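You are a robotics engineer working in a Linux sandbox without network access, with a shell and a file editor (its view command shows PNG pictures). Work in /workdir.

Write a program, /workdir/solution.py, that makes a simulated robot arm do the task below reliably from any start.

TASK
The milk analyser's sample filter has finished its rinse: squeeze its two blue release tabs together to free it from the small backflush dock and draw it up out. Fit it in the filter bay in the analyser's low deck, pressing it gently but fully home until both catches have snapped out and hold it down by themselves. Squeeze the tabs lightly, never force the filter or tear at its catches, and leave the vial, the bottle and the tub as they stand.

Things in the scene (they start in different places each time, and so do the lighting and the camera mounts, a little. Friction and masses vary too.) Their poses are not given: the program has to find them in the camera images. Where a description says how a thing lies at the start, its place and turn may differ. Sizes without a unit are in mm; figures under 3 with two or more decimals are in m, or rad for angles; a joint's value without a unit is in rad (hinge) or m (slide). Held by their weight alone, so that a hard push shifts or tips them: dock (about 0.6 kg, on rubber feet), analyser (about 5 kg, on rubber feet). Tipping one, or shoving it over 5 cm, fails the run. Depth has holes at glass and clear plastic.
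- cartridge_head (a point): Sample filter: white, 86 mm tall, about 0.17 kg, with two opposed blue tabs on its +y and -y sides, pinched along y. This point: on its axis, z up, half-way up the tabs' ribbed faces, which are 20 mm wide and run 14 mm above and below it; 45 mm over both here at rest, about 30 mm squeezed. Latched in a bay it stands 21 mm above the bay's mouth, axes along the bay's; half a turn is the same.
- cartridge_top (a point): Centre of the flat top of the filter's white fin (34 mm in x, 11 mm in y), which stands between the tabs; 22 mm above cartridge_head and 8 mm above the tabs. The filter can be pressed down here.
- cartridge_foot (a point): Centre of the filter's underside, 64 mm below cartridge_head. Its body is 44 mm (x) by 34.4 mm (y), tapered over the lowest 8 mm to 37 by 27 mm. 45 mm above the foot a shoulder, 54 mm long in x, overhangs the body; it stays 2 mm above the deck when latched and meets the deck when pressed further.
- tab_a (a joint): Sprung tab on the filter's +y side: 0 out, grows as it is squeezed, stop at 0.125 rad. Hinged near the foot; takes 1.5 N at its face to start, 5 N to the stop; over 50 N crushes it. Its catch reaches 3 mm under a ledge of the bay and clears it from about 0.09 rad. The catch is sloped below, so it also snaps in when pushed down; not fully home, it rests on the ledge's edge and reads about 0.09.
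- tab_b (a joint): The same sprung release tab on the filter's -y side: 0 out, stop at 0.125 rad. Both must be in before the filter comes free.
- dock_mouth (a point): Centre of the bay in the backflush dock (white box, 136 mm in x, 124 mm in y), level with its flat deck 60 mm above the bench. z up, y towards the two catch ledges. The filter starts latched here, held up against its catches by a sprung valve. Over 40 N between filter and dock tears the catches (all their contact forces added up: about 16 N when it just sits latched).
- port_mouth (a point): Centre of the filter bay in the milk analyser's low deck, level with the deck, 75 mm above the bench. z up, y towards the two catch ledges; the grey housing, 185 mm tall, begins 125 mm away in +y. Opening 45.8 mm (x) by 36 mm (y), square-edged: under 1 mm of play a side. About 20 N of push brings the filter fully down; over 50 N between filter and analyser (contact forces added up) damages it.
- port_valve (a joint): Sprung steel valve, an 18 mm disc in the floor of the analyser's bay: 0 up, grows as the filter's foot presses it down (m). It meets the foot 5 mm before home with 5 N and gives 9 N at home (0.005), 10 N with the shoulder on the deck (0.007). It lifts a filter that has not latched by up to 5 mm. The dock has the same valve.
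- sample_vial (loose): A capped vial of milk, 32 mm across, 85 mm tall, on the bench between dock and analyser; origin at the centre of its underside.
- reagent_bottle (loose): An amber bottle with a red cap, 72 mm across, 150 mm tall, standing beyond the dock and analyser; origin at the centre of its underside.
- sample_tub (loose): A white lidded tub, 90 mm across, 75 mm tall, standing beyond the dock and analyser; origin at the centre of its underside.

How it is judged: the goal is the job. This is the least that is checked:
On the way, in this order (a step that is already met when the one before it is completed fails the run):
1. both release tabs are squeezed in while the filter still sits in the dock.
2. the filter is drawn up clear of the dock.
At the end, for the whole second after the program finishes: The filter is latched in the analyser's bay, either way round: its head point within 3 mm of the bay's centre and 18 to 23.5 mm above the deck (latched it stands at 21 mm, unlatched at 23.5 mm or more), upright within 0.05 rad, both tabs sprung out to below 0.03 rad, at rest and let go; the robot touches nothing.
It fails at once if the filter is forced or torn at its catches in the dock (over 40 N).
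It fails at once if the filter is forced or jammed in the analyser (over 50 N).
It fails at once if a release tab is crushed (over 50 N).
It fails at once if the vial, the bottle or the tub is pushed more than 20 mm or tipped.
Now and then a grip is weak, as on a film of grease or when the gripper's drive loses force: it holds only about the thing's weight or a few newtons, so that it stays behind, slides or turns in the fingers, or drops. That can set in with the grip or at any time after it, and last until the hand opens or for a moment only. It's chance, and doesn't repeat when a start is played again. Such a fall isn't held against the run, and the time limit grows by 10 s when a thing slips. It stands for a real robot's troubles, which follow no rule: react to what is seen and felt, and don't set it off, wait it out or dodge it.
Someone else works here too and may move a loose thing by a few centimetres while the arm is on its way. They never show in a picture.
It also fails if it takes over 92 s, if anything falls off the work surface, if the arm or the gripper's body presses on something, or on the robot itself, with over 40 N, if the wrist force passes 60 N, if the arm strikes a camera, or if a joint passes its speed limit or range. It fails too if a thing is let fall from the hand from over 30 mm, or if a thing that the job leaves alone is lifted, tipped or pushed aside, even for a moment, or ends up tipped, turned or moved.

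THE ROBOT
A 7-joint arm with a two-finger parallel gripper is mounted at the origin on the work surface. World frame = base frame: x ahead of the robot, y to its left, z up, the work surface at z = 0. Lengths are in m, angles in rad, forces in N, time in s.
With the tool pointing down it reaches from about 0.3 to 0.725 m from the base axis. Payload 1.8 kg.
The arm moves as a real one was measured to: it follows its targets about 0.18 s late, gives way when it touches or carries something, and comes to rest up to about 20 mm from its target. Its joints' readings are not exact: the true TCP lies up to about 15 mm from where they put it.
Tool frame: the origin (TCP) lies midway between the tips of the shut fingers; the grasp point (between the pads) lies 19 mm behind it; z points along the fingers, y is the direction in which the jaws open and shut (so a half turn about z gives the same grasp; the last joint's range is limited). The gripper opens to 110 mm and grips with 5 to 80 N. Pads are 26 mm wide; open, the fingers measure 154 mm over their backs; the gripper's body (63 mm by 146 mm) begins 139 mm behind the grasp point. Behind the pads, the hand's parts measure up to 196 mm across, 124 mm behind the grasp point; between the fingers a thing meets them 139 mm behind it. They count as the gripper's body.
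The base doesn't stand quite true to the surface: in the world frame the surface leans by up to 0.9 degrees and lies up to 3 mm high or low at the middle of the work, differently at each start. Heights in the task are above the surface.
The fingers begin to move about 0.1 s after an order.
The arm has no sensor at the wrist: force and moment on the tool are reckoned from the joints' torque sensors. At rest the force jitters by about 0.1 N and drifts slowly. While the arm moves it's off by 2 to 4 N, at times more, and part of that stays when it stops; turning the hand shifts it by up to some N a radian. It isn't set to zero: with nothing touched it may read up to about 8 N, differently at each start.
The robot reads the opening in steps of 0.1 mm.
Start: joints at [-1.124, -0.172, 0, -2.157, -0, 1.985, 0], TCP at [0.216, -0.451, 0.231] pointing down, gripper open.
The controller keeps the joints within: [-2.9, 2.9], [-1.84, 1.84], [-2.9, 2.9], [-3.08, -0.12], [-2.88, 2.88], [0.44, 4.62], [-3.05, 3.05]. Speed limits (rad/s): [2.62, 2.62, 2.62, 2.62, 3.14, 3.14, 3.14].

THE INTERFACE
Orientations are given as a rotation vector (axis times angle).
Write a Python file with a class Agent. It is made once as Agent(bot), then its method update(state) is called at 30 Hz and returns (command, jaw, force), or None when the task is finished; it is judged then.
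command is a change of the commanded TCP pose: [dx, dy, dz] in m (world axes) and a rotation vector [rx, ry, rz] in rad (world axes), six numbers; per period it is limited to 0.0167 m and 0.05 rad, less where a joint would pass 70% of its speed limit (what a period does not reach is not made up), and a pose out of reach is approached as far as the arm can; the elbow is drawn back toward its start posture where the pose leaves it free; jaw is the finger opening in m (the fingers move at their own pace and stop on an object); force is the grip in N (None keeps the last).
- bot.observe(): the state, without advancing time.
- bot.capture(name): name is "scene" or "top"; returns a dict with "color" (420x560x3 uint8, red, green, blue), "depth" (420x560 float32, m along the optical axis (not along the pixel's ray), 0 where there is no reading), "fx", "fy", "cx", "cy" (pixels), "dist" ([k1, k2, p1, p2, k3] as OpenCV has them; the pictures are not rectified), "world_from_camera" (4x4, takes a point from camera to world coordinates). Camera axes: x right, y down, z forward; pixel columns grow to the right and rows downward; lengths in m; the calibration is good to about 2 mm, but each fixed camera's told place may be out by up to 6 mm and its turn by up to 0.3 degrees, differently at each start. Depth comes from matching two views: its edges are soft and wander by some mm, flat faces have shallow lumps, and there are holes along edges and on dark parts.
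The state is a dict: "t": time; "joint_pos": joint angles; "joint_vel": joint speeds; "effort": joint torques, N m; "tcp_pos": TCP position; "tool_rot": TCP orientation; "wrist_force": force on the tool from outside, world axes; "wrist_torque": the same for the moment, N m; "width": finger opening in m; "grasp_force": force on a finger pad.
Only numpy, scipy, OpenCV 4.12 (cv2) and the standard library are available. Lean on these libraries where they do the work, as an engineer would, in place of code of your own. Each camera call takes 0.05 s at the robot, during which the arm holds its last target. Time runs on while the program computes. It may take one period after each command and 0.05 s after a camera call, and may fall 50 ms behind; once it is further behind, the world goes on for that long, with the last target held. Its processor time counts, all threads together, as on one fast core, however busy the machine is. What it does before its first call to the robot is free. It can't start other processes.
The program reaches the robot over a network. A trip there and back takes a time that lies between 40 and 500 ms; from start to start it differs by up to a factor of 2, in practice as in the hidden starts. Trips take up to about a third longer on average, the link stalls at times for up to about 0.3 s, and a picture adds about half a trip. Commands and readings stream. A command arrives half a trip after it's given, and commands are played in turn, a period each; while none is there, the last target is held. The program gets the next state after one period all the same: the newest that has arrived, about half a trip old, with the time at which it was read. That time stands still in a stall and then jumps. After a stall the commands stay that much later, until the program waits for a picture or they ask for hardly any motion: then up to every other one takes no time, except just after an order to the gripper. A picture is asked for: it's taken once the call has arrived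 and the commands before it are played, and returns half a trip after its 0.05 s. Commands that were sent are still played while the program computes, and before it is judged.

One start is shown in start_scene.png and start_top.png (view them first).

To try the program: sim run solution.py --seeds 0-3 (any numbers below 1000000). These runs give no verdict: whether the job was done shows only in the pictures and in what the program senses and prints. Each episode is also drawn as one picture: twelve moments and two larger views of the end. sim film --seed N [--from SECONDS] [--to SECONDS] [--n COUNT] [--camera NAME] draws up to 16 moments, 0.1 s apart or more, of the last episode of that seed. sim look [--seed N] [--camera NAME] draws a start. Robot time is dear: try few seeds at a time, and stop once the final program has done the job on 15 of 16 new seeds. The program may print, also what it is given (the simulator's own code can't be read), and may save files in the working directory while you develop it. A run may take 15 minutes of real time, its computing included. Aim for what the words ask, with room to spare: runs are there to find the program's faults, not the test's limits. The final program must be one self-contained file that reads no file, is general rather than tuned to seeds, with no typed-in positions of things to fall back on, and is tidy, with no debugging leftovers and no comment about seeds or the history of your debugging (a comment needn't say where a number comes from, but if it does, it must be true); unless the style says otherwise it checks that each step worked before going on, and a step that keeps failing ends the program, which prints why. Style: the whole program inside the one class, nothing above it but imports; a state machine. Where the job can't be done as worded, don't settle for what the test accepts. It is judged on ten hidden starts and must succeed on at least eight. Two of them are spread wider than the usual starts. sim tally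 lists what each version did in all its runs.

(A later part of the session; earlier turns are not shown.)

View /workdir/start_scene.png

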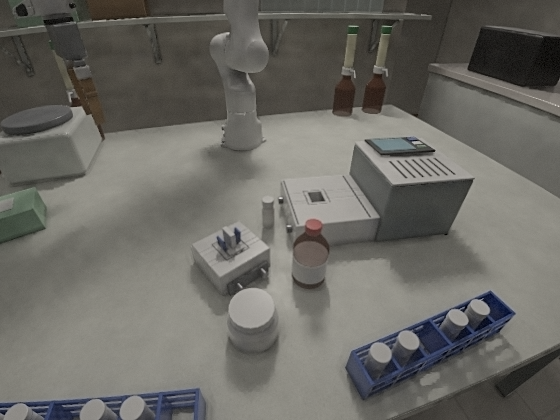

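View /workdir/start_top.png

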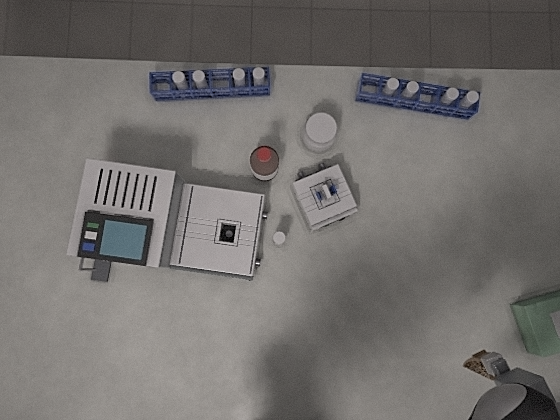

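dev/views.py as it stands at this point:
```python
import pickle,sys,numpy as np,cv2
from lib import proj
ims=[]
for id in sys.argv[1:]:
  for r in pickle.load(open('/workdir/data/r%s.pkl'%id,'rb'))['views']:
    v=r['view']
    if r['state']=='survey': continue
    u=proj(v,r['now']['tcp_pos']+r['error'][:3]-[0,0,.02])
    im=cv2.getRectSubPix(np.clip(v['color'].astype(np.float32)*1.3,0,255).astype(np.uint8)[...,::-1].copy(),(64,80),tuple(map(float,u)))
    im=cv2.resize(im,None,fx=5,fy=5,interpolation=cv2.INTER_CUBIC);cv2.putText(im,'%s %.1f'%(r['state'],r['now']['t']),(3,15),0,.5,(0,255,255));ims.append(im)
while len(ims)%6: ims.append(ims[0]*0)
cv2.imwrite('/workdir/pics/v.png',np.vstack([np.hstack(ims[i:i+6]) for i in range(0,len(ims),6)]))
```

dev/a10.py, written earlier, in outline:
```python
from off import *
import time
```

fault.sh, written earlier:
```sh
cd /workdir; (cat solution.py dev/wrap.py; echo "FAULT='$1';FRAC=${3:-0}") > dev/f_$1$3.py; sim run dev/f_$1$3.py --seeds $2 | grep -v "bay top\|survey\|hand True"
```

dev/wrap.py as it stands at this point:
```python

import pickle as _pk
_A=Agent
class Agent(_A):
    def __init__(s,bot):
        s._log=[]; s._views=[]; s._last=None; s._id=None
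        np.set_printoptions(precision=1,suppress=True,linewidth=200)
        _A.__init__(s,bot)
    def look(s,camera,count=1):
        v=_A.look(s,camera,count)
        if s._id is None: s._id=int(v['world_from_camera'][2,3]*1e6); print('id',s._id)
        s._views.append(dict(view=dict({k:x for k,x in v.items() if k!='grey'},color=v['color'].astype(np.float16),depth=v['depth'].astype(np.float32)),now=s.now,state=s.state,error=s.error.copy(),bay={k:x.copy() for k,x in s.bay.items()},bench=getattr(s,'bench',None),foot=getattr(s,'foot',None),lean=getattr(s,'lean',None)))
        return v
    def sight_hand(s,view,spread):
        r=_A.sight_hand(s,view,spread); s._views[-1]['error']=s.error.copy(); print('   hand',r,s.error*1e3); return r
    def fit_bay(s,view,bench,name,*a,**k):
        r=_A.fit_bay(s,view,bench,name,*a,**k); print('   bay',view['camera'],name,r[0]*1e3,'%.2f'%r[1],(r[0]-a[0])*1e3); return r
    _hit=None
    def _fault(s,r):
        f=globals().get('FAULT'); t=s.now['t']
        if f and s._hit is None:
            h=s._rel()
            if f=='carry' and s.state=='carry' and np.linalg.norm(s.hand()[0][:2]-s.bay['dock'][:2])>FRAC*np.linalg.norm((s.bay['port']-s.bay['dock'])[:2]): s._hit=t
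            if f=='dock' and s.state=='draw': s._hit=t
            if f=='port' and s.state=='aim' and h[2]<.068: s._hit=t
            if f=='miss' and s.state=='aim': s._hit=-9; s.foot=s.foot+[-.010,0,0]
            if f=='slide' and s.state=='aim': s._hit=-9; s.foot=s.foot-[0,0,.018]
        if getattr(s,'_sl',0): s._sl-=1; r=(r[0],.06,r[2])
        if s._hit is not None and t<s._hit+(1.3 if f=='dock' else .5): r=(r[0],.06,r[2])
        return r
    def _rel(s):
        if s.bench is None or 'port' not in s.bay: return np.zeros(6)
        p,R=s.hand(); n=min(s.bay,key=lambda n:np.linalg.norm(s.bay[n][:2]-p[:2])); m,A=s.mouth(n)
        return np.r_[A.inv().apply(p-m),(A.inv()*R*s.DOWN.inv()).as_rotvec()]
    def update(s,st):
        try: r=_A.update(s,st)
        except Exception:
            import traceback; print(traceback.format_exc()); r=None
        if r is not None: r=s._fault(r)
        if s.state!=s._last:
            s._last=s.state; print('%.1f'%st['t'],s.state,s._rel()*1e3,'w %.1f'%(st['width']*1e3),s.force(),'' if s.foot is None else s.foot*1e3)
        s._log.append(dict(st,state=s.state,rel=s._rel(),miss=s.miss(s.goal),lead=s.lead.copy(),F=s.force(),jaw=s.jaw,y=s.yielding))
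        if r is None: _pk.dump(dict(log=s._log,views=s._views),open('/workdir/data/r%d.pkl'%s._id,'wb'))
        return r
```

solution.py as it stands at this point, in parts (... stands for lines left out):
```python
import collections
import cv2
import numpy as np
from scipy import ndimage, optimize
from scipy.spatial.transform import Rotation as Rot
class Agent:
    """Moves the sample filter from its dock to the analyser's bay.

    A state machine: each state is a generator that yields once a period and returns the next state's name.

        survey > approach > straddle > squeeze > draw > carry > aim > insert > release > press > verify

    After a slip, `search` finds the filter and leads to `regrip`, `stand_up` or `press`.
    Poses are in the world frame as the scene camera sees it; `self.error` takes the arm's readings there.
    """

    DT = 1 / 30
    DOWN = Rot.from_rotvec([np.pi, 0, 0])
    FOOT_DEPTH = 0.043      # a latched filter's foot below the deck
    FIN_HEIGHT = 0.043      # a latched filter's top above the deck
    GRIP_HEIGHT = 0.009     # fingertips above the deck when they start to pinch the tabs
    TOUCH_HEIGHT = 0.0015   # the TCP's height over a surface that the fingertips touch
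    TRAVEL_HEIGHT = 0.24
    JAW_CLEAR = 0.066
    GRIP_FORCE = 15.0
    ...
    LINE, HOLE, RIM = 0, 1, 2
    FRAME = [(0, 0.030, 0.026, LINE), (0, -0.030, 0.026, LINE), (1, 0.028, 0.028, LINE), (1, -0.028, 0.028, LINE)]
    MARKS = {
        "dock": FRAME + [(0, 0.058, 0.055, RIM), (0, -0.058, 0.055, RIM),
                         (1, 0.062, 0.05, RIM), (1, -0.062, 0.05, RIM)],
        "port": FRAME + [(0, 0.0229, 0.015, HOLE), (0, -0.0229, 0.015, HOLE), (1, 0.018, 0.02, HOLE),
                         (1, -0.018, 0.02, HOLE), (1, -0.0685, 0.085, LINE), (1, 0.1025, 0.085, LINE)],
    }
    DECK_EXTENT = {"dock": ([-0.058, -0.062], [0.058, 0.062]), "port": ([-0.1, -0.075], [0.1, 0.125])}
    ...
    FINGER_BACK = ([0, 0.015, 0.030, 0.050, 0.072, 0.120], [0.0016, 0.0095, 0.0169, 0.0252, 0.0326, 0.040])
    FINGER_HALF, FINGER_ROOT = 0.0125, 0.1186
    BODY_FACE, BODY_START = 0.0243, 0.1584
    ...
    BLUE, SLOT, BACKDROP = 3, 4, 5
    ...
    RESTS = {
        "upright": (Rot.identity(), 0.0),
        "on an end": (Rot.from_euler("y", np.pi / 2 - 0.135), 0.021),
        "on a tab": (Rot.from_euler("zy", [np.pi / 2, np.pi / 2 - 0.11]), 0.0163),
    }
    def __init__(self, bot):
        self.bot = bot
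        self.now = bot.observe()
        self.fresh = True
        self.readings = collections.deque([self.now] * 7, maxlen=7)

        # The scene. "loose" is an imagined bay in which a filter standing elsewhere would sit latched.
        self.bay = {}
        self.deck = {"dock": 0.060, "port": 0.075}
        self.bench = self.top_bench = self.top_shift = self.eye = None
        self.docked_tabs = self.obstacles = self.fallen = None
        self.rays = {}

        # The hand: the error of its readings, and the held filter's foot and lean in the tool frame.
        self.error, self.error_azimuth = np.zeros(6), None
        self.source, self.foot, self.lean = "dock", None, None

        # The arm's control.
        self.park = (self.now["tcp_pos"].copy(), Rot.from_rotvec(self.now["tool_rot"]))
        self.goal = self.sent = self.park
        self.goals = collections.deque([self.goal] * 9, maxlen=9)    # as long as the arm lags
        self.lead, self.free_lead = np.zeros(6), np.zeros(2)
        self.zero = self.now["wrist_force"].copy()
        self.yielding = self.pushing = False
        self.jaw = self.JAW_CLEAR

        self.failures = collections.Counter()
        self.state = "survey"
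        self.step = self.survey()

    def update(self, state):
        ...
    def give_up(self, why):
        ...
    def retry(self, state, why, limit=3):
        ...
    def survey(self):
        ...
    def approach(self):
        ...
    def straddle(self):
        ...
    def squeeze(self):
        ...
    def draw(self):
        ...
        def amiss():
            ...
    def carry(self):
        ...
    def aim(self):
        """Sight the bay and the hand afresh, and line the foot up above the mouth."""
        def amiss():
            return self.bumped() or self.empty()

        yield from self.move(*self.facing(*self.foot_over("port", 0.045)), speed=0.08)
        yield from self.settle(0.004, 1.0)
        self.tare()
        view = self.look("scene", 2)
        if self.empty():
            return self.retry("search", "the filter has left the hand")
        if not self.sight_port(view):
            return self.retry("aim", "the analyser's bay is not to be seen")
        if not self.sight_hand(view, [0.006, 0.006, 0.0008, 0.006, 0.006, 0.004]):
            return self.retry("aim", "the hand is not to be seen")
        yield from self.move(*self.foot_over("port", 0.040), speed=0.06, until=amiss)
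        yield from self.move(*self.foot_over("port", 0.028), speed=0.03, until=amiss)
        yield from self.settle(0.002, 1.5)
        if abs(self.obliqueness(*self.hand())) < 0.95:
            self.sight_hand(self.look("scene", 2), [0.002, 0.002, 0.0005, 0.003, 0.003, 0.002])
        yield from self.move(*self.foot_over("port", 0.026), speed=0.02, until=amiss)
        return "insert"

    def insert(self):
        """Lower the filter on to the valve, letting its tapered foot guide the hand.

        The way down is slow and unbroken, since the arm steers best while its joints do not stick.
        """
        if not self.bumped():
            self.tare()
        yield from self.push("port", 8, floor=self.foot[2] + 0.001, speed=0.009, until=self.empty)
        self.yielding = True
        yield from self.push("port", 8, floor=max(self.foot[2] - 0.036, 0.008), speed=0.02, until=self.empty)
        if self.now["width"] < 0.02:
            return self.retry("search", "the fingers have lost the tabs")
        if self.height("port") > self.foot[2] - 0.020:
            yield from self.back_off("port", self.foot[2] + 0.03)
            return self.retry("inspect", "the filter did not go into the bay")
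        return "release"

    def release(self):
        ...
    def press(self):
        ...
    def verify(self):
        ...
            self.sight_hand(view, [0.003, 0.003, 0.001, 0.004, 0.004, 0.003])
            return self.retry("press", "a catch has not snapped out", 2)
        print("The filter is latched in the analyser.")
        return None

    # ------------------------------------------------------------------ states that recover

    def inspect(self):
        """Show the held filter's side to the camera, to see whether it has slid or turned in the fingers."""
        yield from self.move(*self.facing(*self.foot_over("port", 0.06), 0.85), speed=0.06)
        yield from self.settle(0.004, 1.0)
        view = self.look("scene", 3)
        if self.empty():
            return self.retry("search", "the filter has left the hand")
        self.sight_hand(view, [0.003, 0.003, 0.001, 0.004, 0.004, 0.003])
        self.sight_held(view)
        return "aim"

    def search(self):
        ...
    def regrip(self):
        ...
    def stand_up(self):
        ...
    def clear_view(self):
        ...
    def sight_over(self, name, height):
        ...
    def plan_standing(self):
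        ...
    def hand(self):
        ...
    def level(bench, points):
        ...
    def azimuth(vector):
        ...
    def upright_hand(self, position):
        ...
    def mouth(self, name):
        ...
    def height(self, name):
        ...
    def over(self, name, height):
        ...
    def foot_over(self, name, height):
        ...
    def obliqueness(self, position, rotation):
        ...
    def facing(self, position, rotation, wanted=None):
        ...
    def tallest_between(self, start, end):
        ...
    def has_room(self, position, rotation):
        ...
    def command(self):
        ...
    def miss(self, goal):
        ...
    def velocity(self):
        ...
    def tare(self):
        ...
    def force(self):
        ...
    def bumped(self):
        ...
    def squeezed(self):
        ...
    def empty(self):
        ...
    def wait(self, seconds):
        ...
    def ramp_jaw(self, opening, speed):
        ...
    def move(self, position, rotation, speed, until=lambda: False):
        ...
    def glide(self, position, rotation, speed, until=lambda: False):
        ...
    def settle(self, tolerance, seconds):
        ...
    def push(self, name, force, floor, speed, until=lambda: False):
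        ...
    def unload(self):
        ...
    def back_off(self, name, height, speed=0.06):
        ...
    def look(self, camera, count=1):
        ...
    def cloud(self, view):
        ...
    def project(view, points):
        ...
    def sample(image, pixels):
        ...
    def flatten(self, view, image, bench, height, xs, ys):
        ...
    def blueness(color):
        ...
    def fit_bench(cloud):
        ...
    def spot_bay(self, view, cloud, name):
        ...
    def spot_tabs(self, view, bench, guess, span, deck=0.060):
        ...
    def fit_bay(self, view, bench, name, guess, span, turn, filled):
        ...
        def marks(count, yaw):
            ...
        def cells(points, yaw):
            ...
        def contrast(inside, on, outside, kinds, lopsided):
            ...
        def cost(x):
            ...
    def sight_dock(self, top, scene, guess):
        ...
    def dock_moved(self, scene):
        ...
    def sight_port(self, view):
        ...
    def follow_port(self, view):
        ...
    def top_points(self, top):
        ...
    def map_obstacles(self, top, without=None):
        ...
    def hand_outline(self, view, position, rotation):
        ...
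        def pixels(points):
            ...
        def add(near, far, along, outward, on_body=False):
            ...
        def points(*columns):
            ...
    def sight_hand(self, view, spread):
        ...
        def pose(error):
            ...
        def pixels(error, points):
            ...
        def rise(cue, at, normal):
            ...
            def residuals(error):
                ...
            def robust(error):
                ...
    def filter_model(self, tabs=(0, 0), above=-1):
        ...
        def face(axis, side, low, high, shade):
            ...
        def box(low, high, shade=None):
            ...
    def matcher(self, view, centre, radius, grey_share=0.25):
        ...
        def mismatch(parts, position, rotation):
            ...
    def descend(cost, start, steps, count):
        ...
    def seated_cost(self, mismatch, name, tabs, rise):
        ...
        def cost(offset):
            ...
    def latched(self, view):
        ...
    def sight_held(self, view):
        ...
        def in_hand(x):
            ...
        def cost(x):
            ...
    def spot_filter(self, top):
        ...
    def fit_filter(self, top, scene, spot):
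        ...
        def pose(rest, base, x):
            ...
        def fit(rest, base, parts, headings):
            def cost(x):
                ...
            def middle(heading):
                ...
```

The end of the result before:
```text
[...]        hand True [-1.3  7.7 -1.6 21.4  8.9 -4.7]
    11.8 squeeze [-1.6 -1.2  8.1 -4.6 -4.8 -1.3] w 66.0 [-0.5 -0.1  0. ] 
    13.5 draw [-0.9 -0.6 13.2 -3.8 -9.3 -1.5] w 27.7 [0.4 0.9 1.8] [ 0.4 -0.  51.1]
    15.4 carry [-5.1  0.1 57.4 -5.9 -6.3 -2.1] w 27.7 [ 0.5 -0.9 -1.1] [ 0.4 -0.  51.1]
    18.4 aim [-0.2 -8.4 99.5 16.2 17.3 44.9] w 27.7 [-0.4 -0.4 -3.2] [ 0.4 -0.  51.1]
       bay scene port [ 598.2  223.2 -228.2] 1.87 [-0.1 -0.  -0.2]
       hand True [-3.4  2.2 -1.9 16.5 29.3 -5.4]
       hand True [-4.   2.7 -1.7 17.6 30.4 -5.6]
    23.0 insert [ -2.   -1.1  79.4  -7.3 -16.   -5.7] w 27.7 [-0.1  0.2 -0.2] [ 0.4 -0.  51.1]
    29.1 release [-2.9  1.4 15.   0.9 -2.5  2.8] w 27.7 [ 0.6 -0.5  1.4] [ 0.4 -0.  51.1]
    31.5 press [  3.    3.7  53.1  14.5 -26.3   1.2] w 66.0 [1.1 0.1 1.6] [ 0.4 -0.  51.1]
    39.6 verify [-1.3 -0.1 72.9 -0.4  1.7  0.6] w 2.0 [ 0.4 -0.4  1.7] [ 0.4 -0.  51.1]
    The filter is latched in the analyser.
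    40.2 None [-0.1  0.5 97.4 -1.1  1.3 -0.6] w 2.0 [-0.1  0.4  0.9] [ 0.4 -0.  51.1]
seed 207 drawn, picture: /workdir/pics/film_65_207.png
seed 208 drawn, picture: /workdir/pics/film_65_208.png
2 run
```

```bash
cd /workdir && ls pics/film_* | tail -40; python3 - <<'E'
import cv2,numpy as np
a=cv2.imread('pics/film_63_208.png'); b=cv2.imread('pics/film_65_208.png')
def cell(a,i,x,y): 
    X,Y=300*(i%4)+x,225*(i//4)+y
    return cv2.resize(a[Y-28:Y+28,X-20:X+20],None,fx=6,fy=6,interpolation=cv2.INTER_CUBIC)
r1=np.hstack([cell(a,3,130,120)]+[cell(a,i,202,95) for i in range(4,9)])
r2=np.hstack([cell(a,i,202,95) for i in range(9,12)]+[cv2.resize(a[830:942,960:1040],None,fx=3,fy=3,interpolation=cv2.INTER_CUBIC),cv2.resize(a[850:906,980:1020],None,fx=6,fy=6,interpolation=cv2.INTER_CUBIC),cell(b,6,202,95)])
cv2.imwrite('pics/w.png',np.vstack([r1,r2]))
E
python3 dev/views.py 1221626; sim tally | tail -8; sim --help
```

View /workdir/pics/w.png

View /workdir/pics/v.png

```text
pics/film_28_14.png
pics/film_29_34.png
pics/film_30_35.png
pics/film_31_36.png
pics/film_32_31.png
pics/film_34_37.png
pics/film_34_38.png
pics/film_35_39.png
pics/film_36_40.png
pics/film_37_41.png
pics/film_45_100.png
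pics/film_45_101.png
pics/film_45_102.png
pics/film_45_103.png
pics/film_45_104.png
pics/film_45_105.png
pics/film_45_106.png
pics/film_45_107.png
pics/film_46_106.png
pics/film_47_102.png
pics/film_48_104.png
pics/film_49_106.png
pics/film_52_102.png
pics/film_52_104.png
pics/film_52_108.png
pics/film_57_106.png
pics/film_57_200.png
pics/film_57_201.png
pics/film_57_202.png
pics/film_57_203.png
pics/film_63_204.png
pics/film_63_205.png
pics/film_63_206.png
pics/film_63_207.png
pics/film_63_208.png
pics/film_63_209.png
pics/film_65_207.png
pics/film_65_208.png
pics/film_8_13.png
pics/film_8_14.png
version 15, dev/f_miss.py: 1 runs, on seeds 39; peak wrist force 17 N, highest fall 0 mm, largest shift of a thing to be left alone 0 mm
version 16, dev/f_slide.py: 1 runs, on seeds 41; peak wrist force 20 N, highest fall 0 mm, largest shift of a thing to be left alone 0 mm
version 17, solution.py: 8 runs, on seeds 100-107; peak wrist force 23 N, highest fall 0 mm, largest shift of a thing to be left alone 0 mm
version 18, dev/run.py: 3 runs, on seeds 102,104,106; peak wrist force 20 N, highest fall 0 mm, largest shift of a thing to be left alone 0 mm
version 19, dev/run3.py: 1 runs, on seeds 106; peak wrist force 23 N, highest fall 0 mm, largest shift of a thing to be left alone 0 mm
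version 20, dev/run.py: 3 runs, on seeds 102,104,108; peak wrist force 22 N, highest fall 0 mm, largest shift of a thing to be left alone 0 mm
version 21, solution.py as it stands: 11 runs, on seeds 106,200-209; peak wrist force 21 N, highest fall 0 mm, largest shift of a thing to be left alone 0 mm
version 22, dev/run.py: 2 runs, on seeds 207-208; peak wrist force 20 N, highest fall 0 mm, largest shift of a thing to be left alone 0 mm
usage: sim [-h] {run,look,film,tally} ...

positional arguments:
  {run,look,film,tally}

options:
  -h, --help            show this help message and exit
```

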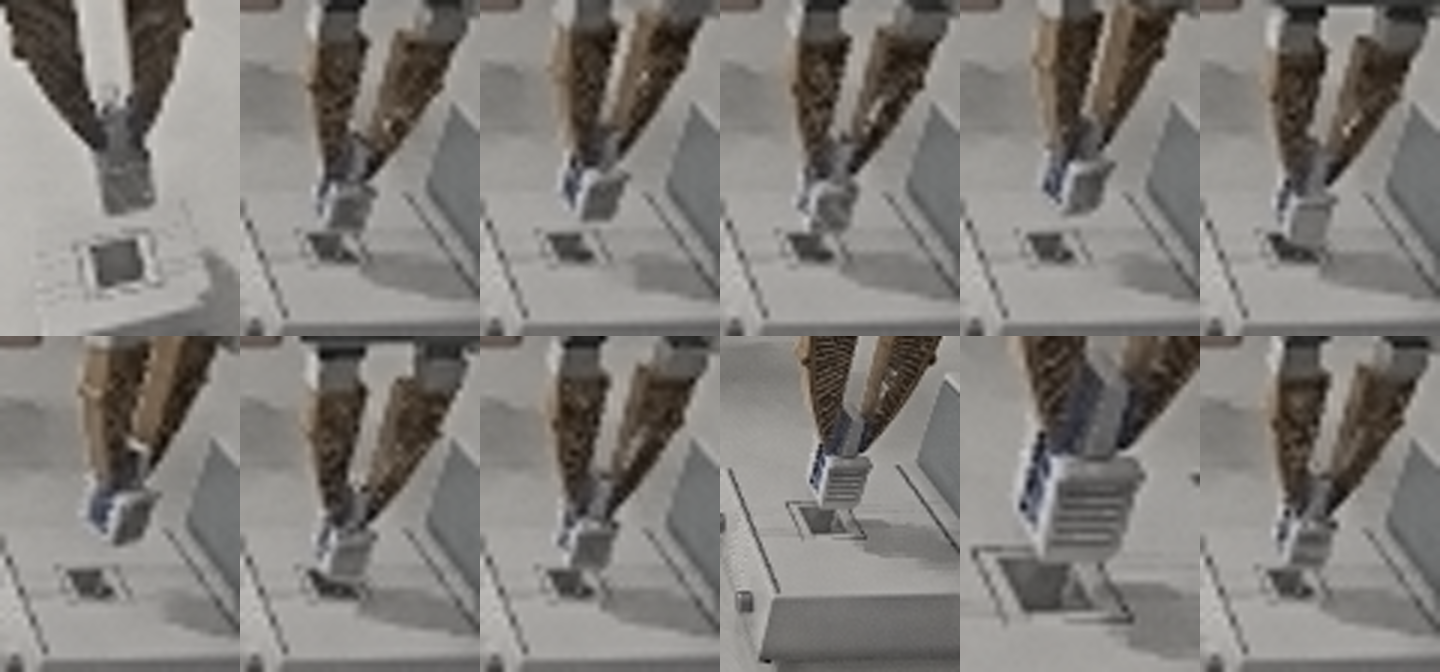

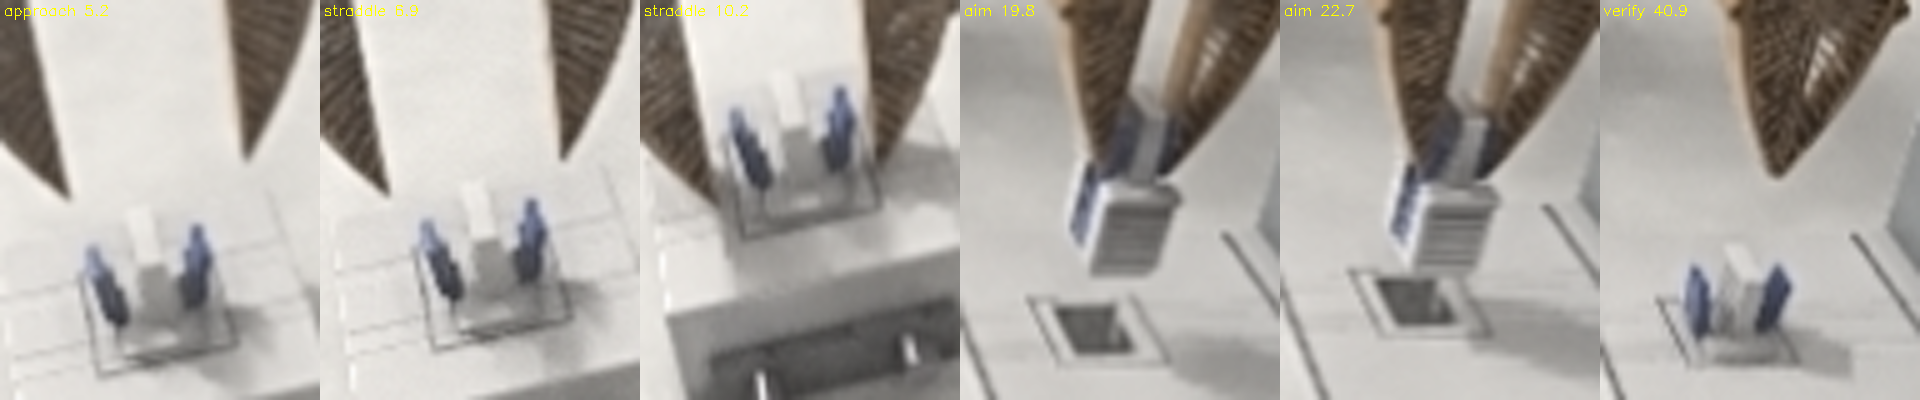

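```bash
cd /workdir && cat > dev/a18.py <<'E'
from a10 import *
import os
rows=[]
for id in IDS:
    d=load(id); L=d['log']; V=d['views']
    I=[l for l in L if l['state']=='insert']
    if not I or any(l['state'] in('search','inspect') for l in L): continue
    a=replay(d); aims=[r for r in V if r['state']=='aim']; r=aims[-1]
    pt=a.fit_bay(V[0]['view'],a.top_bench,'port',a.bay['port']-a.top_shift,.004,.04,False)[0]; dyaw=a.bay['port'][2]-pt[2]
    dy=a.bay['dock'][1]-a.bay['port'][1]
    ds,q=a.fit_bay(V[1]['view'],a.bench,'dock',a.bay['dock'],.008,0,True); ds=ds-a.bay['dock']
    a.bay=dict(r['bay']); a.error=r['error']; a.foot=r['foot']; a.lean=r['lean']
    m,A=a.mouth('port')
    # truth: body point at deck level while sliding in
    pts=[]
    for l in I:
        a.now=l; p,R=a.hand(); h=a.height('port')
        if 0.015<h<a.foot[2]-.014:
            pts.append(A.inv().apply(p+R.apply(a.foot*[1,1,0]+[0,0,(h+a.foot[2])/2])-m)[:2])
    truth=np.mean(pts,0)
    o=[]
    for r in aims:
        a.now=r['now']; a.error=r['error']; p,R=a.hand()
        mm=a.matcher(r['view'],p+R.apply([0,0,.02]),.055); parts=a.filter_model((.125,.125))
        Rf=R*a.lean.inv()*a.DOWN
        c=lambda x: mm(parts,p+R.apply(a.foot)+A.apply([x[0],x[1],0]),Rf)
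        x=min((a.descend(c,np.array([s,0]),[.002,.001],40) for s in(-.003,.003)),key=lambda f:f[1])[0]
        c3=lambda x: mm(parts,p+R.apply(a.foot)+A.apply([x[0],0,x[1]]),Rf)
        x3=a.descend(c3,np.array([x[0],0]),[.002,.002],50)[0]
        o+=[x*1e3,x3*1e3]
    print(id,'obl %.2f'%a.obliqueness(*a.over('port',0)),'need',-truth*1e3,'yawpred %5.1f'%(-dyaw*dy*1e3),'scenedock %5.1f'%(ds[0]*1e3),'foot %4.1f'%(a.foot[0]*1e3),'fit',*o)
    rows.append([-truth[0]*1e3,-dyaw*dy*1e3,ds[0]*1e3,o[0][0],o[-2][0],a.foot[0]*1e3,-truth[1]*1e3,o[0][1],o[-2][1]])
rows=np.array(rows); print(rows.mean(0),rows.std(0)); print(np.round(np.corrcoef(rows.T)[[0,6]]*100))
E
python3 dev/a18.py; python3 - <<'E'
import pickle,numpy as np
np.set_printoptions(precision=2,suppress=True,linewidth=200)
L=pickle.load(open('/workdir/data/r1249904.pkl','rb'))['log']
I=[l for l in L if l['state']=='insert' and l['t']<35]
for l in I[::6]: print('%.1f'%l['t'],l['rel'][:3]*1e3,l['F'],l['wrist_torque']-I[0]['wrist_torque'])
E
```

```text
1216257 obl 0.32 need [ -0.3  -1.3] yawpred  -0.4 scenedock  -4.7 foot  1.5 fit [ -1.3  -0.2] [ -1.7  -0.4] [ -2.7   0.0] [ -2.9  -0.1]
1219857 obl 0.43 need [ -0.8  -0.3] yawpred  -0.8 scenedock  -0.8 foot  2.6 fit [ 24.9 -12.9] [ 43.6  -6.6] [ 26.5 -13.4] [ -0.3 -18.5]
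1221626 obl 0.44 need [  2.4  -1.2] yawpred  -1.6 scenedock  -1.0 foot  0.4 fit [ -2.9   1.2] [ -0.3   1.5] [ -1.1  -0.3] [ -1.2   0.1]
1221739 obl 0.68 need [ -0.4   1.2] yawpred  -1.7 scenedock   0.2 foot  1.4 fit [ -4.1   4.8] [  2.1   4.7] [ -3.6   4.7] [  2.2   4.9]
1230114 obl 0.28 need [ -0.9  -1.8] yawpred   0.2 scenedock   0.9 foot  1.0 fit [ -8.3   3.2] [  3.8   6.2] [ 19.8  -4.4] [  5.8  -8.3]
1232077 obl 0.30 need [ -0.9  -1.5] yawpred   0.1 scenedock   0.5 foot  0.5 fit [ -3.6   1.1] [ -2.5   0.1] [ 19.1  -2.3] [ 18.0  -0.8]
1233158 obl 0.44 need [ -2.9   0.1] yawpred  -1.2 scenedock  -5.0 foot 10.6 fit [ -4.6   1.2] [ -2.9   0.2] [ -4.2   1.4] [ -3.1  -0.7]
1233963 obl 0.46 need [ -0.4   0.1] yawpred  -0.4 scenedock   0.5 foot  1.0 fit [ -3.3   4.0] [  5.1   4.9] [  1.8  -0.0] [  1.7  -0.0]
1235641 obl 0.88 need [  2.9  -0.4] yawpred  -2.2 scenedock  -1.2 foot  2.2 fit [  1.2   1.2] [  2.3   0.8] [  3.5  -0.1] [  3.2   0.7]
1237023 obl 0.70 need [ -1.0  -0.2] yawpred  -1.3 scenedock   0.1 foot  1.1 fit [ -2.2   1.7] [  0.3   1.4] [ -0.3   0.4] [  0.0   0.3]
1237449 obl 0.85 need [ -4.1  -0.1] yawpred  -4.3 scenedock  -6.5 foot  2.4 fit [ -5.5   1.0] [ -4.5   0.8] [ -4.3   0.2] [ -4.2  -0.6]
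1240389 obl 0.98 need [  2.9   1.5] yawpred   3.5 scenedock   5.9 foot  1.0 fit [  2.6   3.3] [  5.1   2.5]
1241574 obl 0.63 need [ -1.6  -0.4] yawpred  -2.0 scenedock   1.0 foot  1.2 fit [ -1.8   0.1] [ -1.7   0.9] [ -2.4   0.5] [ -2.0   1.2]
1242434 obl 0.81 need [  1.5   0.2] yawpred  -1.1 scenedock  -0.9 foot  0.0 fit [ -1.7   1.8] [  0.4   1.9] [ -0.5   0.8] [  0.4   0.8]
1244539 obl 0.26 need [ -2.6  -0.6] yawpred   0.1 scenedock   1.6 foot  2.2 fit [ -7.9   2.3] [  0.5   6.0] [ 13.4  -1.3] [ 13.2  -0.3]
1246130 obl 0.69 need [ -0.2  -2.0] yawpred  -0.4 scenedock  -0.2 foot  2.5 fit [ -6.2   4.0] [ -1.2   4.3] [ -3.1   1.6] [ -1.3   2.5]
1247095 obl 0.14 need [ -1.4  -0.9] yawpred  -0.1 scenedock   0.2 foot  0.4 fit [ -5.0   0.7] [ -5.0   0.2] [ 15.3  -3.3] [  0.6 -12.1]
1251688 obl 0.73 need [ -0.6   1.8] yawpred  -1.2 scenedock   2.2 foot  3.9 fit [ -3.9   3.0] [ -0.2   2.8] [ -2.5   2.0] [ -0.4   2.2]
1252198 obl 0.65 need [ -4.4  -1.1] yawpred   0.1 scenedock   0.6 foot  4.0 fit [-12.1   5.8] [ -4.6   6.8] [ 11.9 -13.1] [ -5.6   0.8]
[ -0.7  -0.8  -0.3  -2.4   4.7   2.1  -0.3   1.4  -1.2] [  2.0   1.5   2.7   7.2   9.5   2.3   1.0   3.7   4.6]
[[100.0  28.0  36.0  33.0 -14.0 -44.0  18.0  -4.0  38.0]
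 [ 18.0   1.0  28.0  20.0 -38.0  16.0 100.0   7.0  40.0]]
24.6 [ 8.01 -0.52 59.85] [-0.05 -0.1  -0.05] [0. 0. 0.]
24.8 [ 7.92 -0.   59.83] [-0.49  0.51 -0.91] [-0.06  0.1   0.12]
25.0 [ 8.26  0.65 58.77] [ 0.26 -0.27  0.02] [ 0.02 -0.05 -0.03]
25.2 [ 8.97  0.63 55.92] [-0.08 -0.19  1.32] [ 0.05 -0.16  0.  ]
25.4 [ 9.31  0.35 53.3 ] [-0.17 -0.53  2.15] [ 0.1  -0.31 -0.09]
25.6 [ 9.76  0.34 53.04] [0.93 0.52 4.46] [ 0.09 -0.12 -0.  ]
25.8 [10.13  0.36 52.97] [1.84 0.88 3.91] [ 0.02  0.14 -0.02]
26.0 [10.4   0.41 52.91] [1.32 1.15 5.15] [0.01 0.31 0.05]
26.2 [10.61  0.46 52.85] [1.25 1.18 6.95] [0.   0.35 0.04]
26.4 [10.7   0.48 52.81] [1.17 0.75 8.25] [ 0.01  0.41 -0.04]
26.6 [10.71  0.5  52.8 ] [1.17 0.55 8.5 ] [-0.01  0.42 -0.03]
26.8 [10.72  0.59 52.9 ] [1.46 0.17 7.43] [-0.08  0.32 -0.08]
27.0 [10.74  0.68 53.02] [1.89 0.26 4.76] [-0.08 -0.06  0.02]
27.2 [11.39  1.1  54.13] [ 1.65  0.32 -0.75] [-0.06  0.25 -0.08]
```

```bash
cd /workdir && python3 - <<'E'
s=open('solution.py').read()
def rep(a,b):
    global s
    assert s.count(a)==1,a
    s=s.replace(a,b)
rep('''        if self.height("port") > self.foot[2] - 0.020:
            yield from self.back_off("port", self.foot[2] + 0.03)
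            return self.retry("inspect", "the filter did not go into the bay")
        return "release"
''','''        foot_height = self.height("port") - self.foot[2]
        if foot_height > -0.020:
            yield from self.back_off("port", self.foot[2] + 0.024)
            near_miss = self.nudges and abs(foot_height) < 0.005    # at any other height it has moved in the fingers
            return self.retry("nudge" if near_miss else "inspect", "the filter did not go into the bay", 5)
        return "release"
''')
rep('''    def inspect(self):
''','''    def nudge(self):
        """Aim a little to one side along the bay's x, the direction that the scene camera judges worst."""
        position, rotation = self.foot_over("port", 0.024)
        yield from self.move(position + self.mouth("port")[1].apply([self.nudges.pop(), 0, 0]), rotation, speed=0.03)
        yield from self.settle(0.002, 0.8)
        return "insert"

    def inspect(self):
''')
rep('''speed=0.02, until=amiss)
        return "insert"
''','''speed=0.02, until=amiss)
        self.nudges = [-0.005, 0.005]
        return "insert"
''')
rep('''        self.source, self.foot, self.lean = "dock", None, None
''','''        self.source, self.foot, self.lean = "dock", None, None
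        self.nudges = []
''')
rep('''    After a slip, `search` finds the filter and leads to `regrip`, `stand_up` or `press`.
''','''    After a miss of the bay, `nudge` or `inspect` leads to another try.
    After a slip, `search` finds the filter and leads to `regrip`, `stand_up` or `press`.
''')
open('solution.py','w').write(s)
w=open('dev/wrap.py').read().replace("s.foot=s.foot+[-.010,0,0]","s.foot=s.foot+[FRAC,0,0]"); open('dev/wrap.py','w').write(w)
E
awk 'length>120' solution.py; cat dev/fault.sh; bash dev/fault.sh miss 210 -0.0065 | grep -v '  bay\|  hand'; bash dev/fault.sh miss 211 0.0065 | grep -v '  bay\|  hand'
```

```text
cd /workdir; (cat solution.py dev/wrap.py; echo "FAULT='$1';FRAC=${3:-0}") > dev/f_$1$3.py; sim run dev/f_$1$3.py --seeds $2 | grep -v "bay top\|survey\|hand True"
seed 210: ran (56.39 s, 0.82 s of it while the program computed)
  peaks (forces smoothed over 0.04 s; joint_speed as a share of its limit): {'wrist_N': 22.6, 'joint_speed': 0.17}; upsets: ['analyser was moved 23 mm at 18.2 s']
  printed:
    id 1225742
    0.0 approach [ -264.7  -167.4   168.8     6.2     3.6 -1238.1] w 110.5 [0. 0. 0.] 
    4.6 straddle [-9.2  9.3 78.  36.9  8.8 -5.5] w 66.0 [-2.3  0.6  0.3] 
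    12.5 squeeze [-3.3 -0.7  8.8 -7.   6.4 -2.5] w 66.0 [0.  0.3 0.3] 
    14.2 draw [-2.4 -1.1 14.8 -7.2  5.3 -4.1] w 27.8 [-0.6  1.8  3. ] [ 2.6 -0.  51.8]
    16.1 carry [-2.6 -2.1 60.8 -7.8 13.2 -5.6] w 27.7 [ 0.3 -0.3 -2.3] [ 2.6 -0.  51.8]
    18.6 aim [ -5.6 -19.2 111.1   4.5   4.2  10. ] w 27.7 [ 2.1  0.5 -0.8] [-3.9  0.  51.8]
    23.8 insert [ 4.3 -1.1 77.8  0.7  3.3  2.8] w 27.7 [-0.2 -0.1 -0. ] [-3.9  0.  51.8]
    In 'insert', the filter did not go into the bay; going to 'nudge'.
    29.7 nudge [ 4.  -0.6 56.9  0.6 -0.9 -2.6] w 27.7 [-1.4  0.2  1.3] [-3.9  0.  51.8]
    30.8 insert [ 2.5  1.5 74.1 -1.6 -4.7  1.1] w 27.7 [-0.6 -0.  -0.3] [-3.9  0.  51.8]
    In 'insert', the filter did not go into the bay; going to 'nudge'.
    36.6 nudge [ 9.7  0.1 55.5  0.4  2.8 -2.2] w 27.7 [-0.2 -1.3 -0.1] [-3.9  0.  51.8]
    37.8 insert [ 5.3 -1.6 73.1  0.6  7.6 -7.7] w 27.7 [-0.2  1.   0.6] [-3.9  0.  51.8]
    43.6 release [-2.4  1.  15.3 -0.5  6.8  2.2] w 27.7 [0.2 1.4 0.8] [-3.9  0.  51.8]
    46.0 press [-2.8 -0.3 57.3 -6.9 -7.3  0.7] w 66.0 [0.5 1.2 0.9] [-3.9  0.  51.8]
    53.8 verify [ 5.8 -2.1 81.4  0.2 -0.8 -0.3] w 2.0 [-1.2 -1.  -1.1] [-3.9  0.  51.8]
    The filter is latched in the analyser.
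    54.2 None [ 2.8 -1.9 99.2 -0.9 -1.8 -1. ] w 2.0 [ 1.  -0.8 -2. ] [-3.9  0.  51.8]
seed 210 drawn, picture: /workdir/pics/film_66_210.png
1 run
seed 211: ran (49.92 s, 1.24 s of it while the program computed)
  peaks (forces smoothed over 0.04 s; joint_speed as a share of its limit): {'wrist_N': 16.67, 'joint_speed': 0.2}; upsets: ['analyser was moved 22 mm at 19.9 s']
  printed:
    id 1225281
    0.0 approach [ -396.2  -237.9   173.6     1.4    -1.6 -1262.3] w 110.5 [0. 0. 0.] 
    4.9 straddle [-5.8  7.3 77.1 14.4  0.  -4.9] w 66.0 [-0.   1.4 -0.2] 
    13.7 squeeze [-1.  -2.   7.9 -1.7 -0.5 -0.3] w 66.0 [0.1 0.1 0.3] 
    15.3 draw [-1.9 -0.8 13.6  1.  -1.1 -4.5] w 27.6 [-2.  -0.8  1.5] [ 1.8 -0.  50.9]
    17.2 carry [-6.4 -1.6 61.3 -0.   5.3 -8.5] w 27.6 [-0.2 -0.7 -2.3] [ 1.8 -0.  50.9]
    20.5 aim [-12.8  -7.  101.8  31.2  -0.4 -15.6] w 27.6 [-1.7  0.3 -1.7] [ 8.3  0.  50.9]
    25.2 insert [-8.7  2.8 78.2 -0.2 -0.5  0.5] w 27.6 [-0.5  0.  -0.1] [ 8.3  0.  50.9]
    In 'insert', the filter did not go into the bay; going to 'nudge'.
    30.8 nudge [-6.7  1.2 55.8  3.1 -9.1  2.1] w 27.6 [-0.5  0.6 -0.4] [ 8.3  0.  50.9]
    31.9 insert [-5.3 -0.6 72.4 -0.5 -1.2 -0.3] w 27.6 [-0.4 -0.7 -0.5] [ 8.3  0.  50.9]
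    37.2 release [-3.1 -2.6 14.5  1.3 -7.9  0.7] w 27.6 [ 1.1 -1.9  3.7] [ 8.3  0.  50.9]
    39.6 press [  0.    0.2  58.9   6.7 -17.5   0.2] w 66.0 [-1.3 -1.6  3.5] [ 8.3  0.  50.9]
    47.4 verify [ 0.  -1.1 82.9 -0.7 -2.3  0.3] w 2.0 [ 1.3 -1.3 -0.4] [ 8.3  0.  50.9]
    The filter is latched in the analyser.
    47.8 None [ 0.2 -0.5 98.6  0.4 -2.6 -0.2] w 2.0 [ 2.6 -0.1  0.9] [ 8.3  0.  50.9]
seed 211 drawn, picture: /workdir/pics/film_67_211.png
1 run
```

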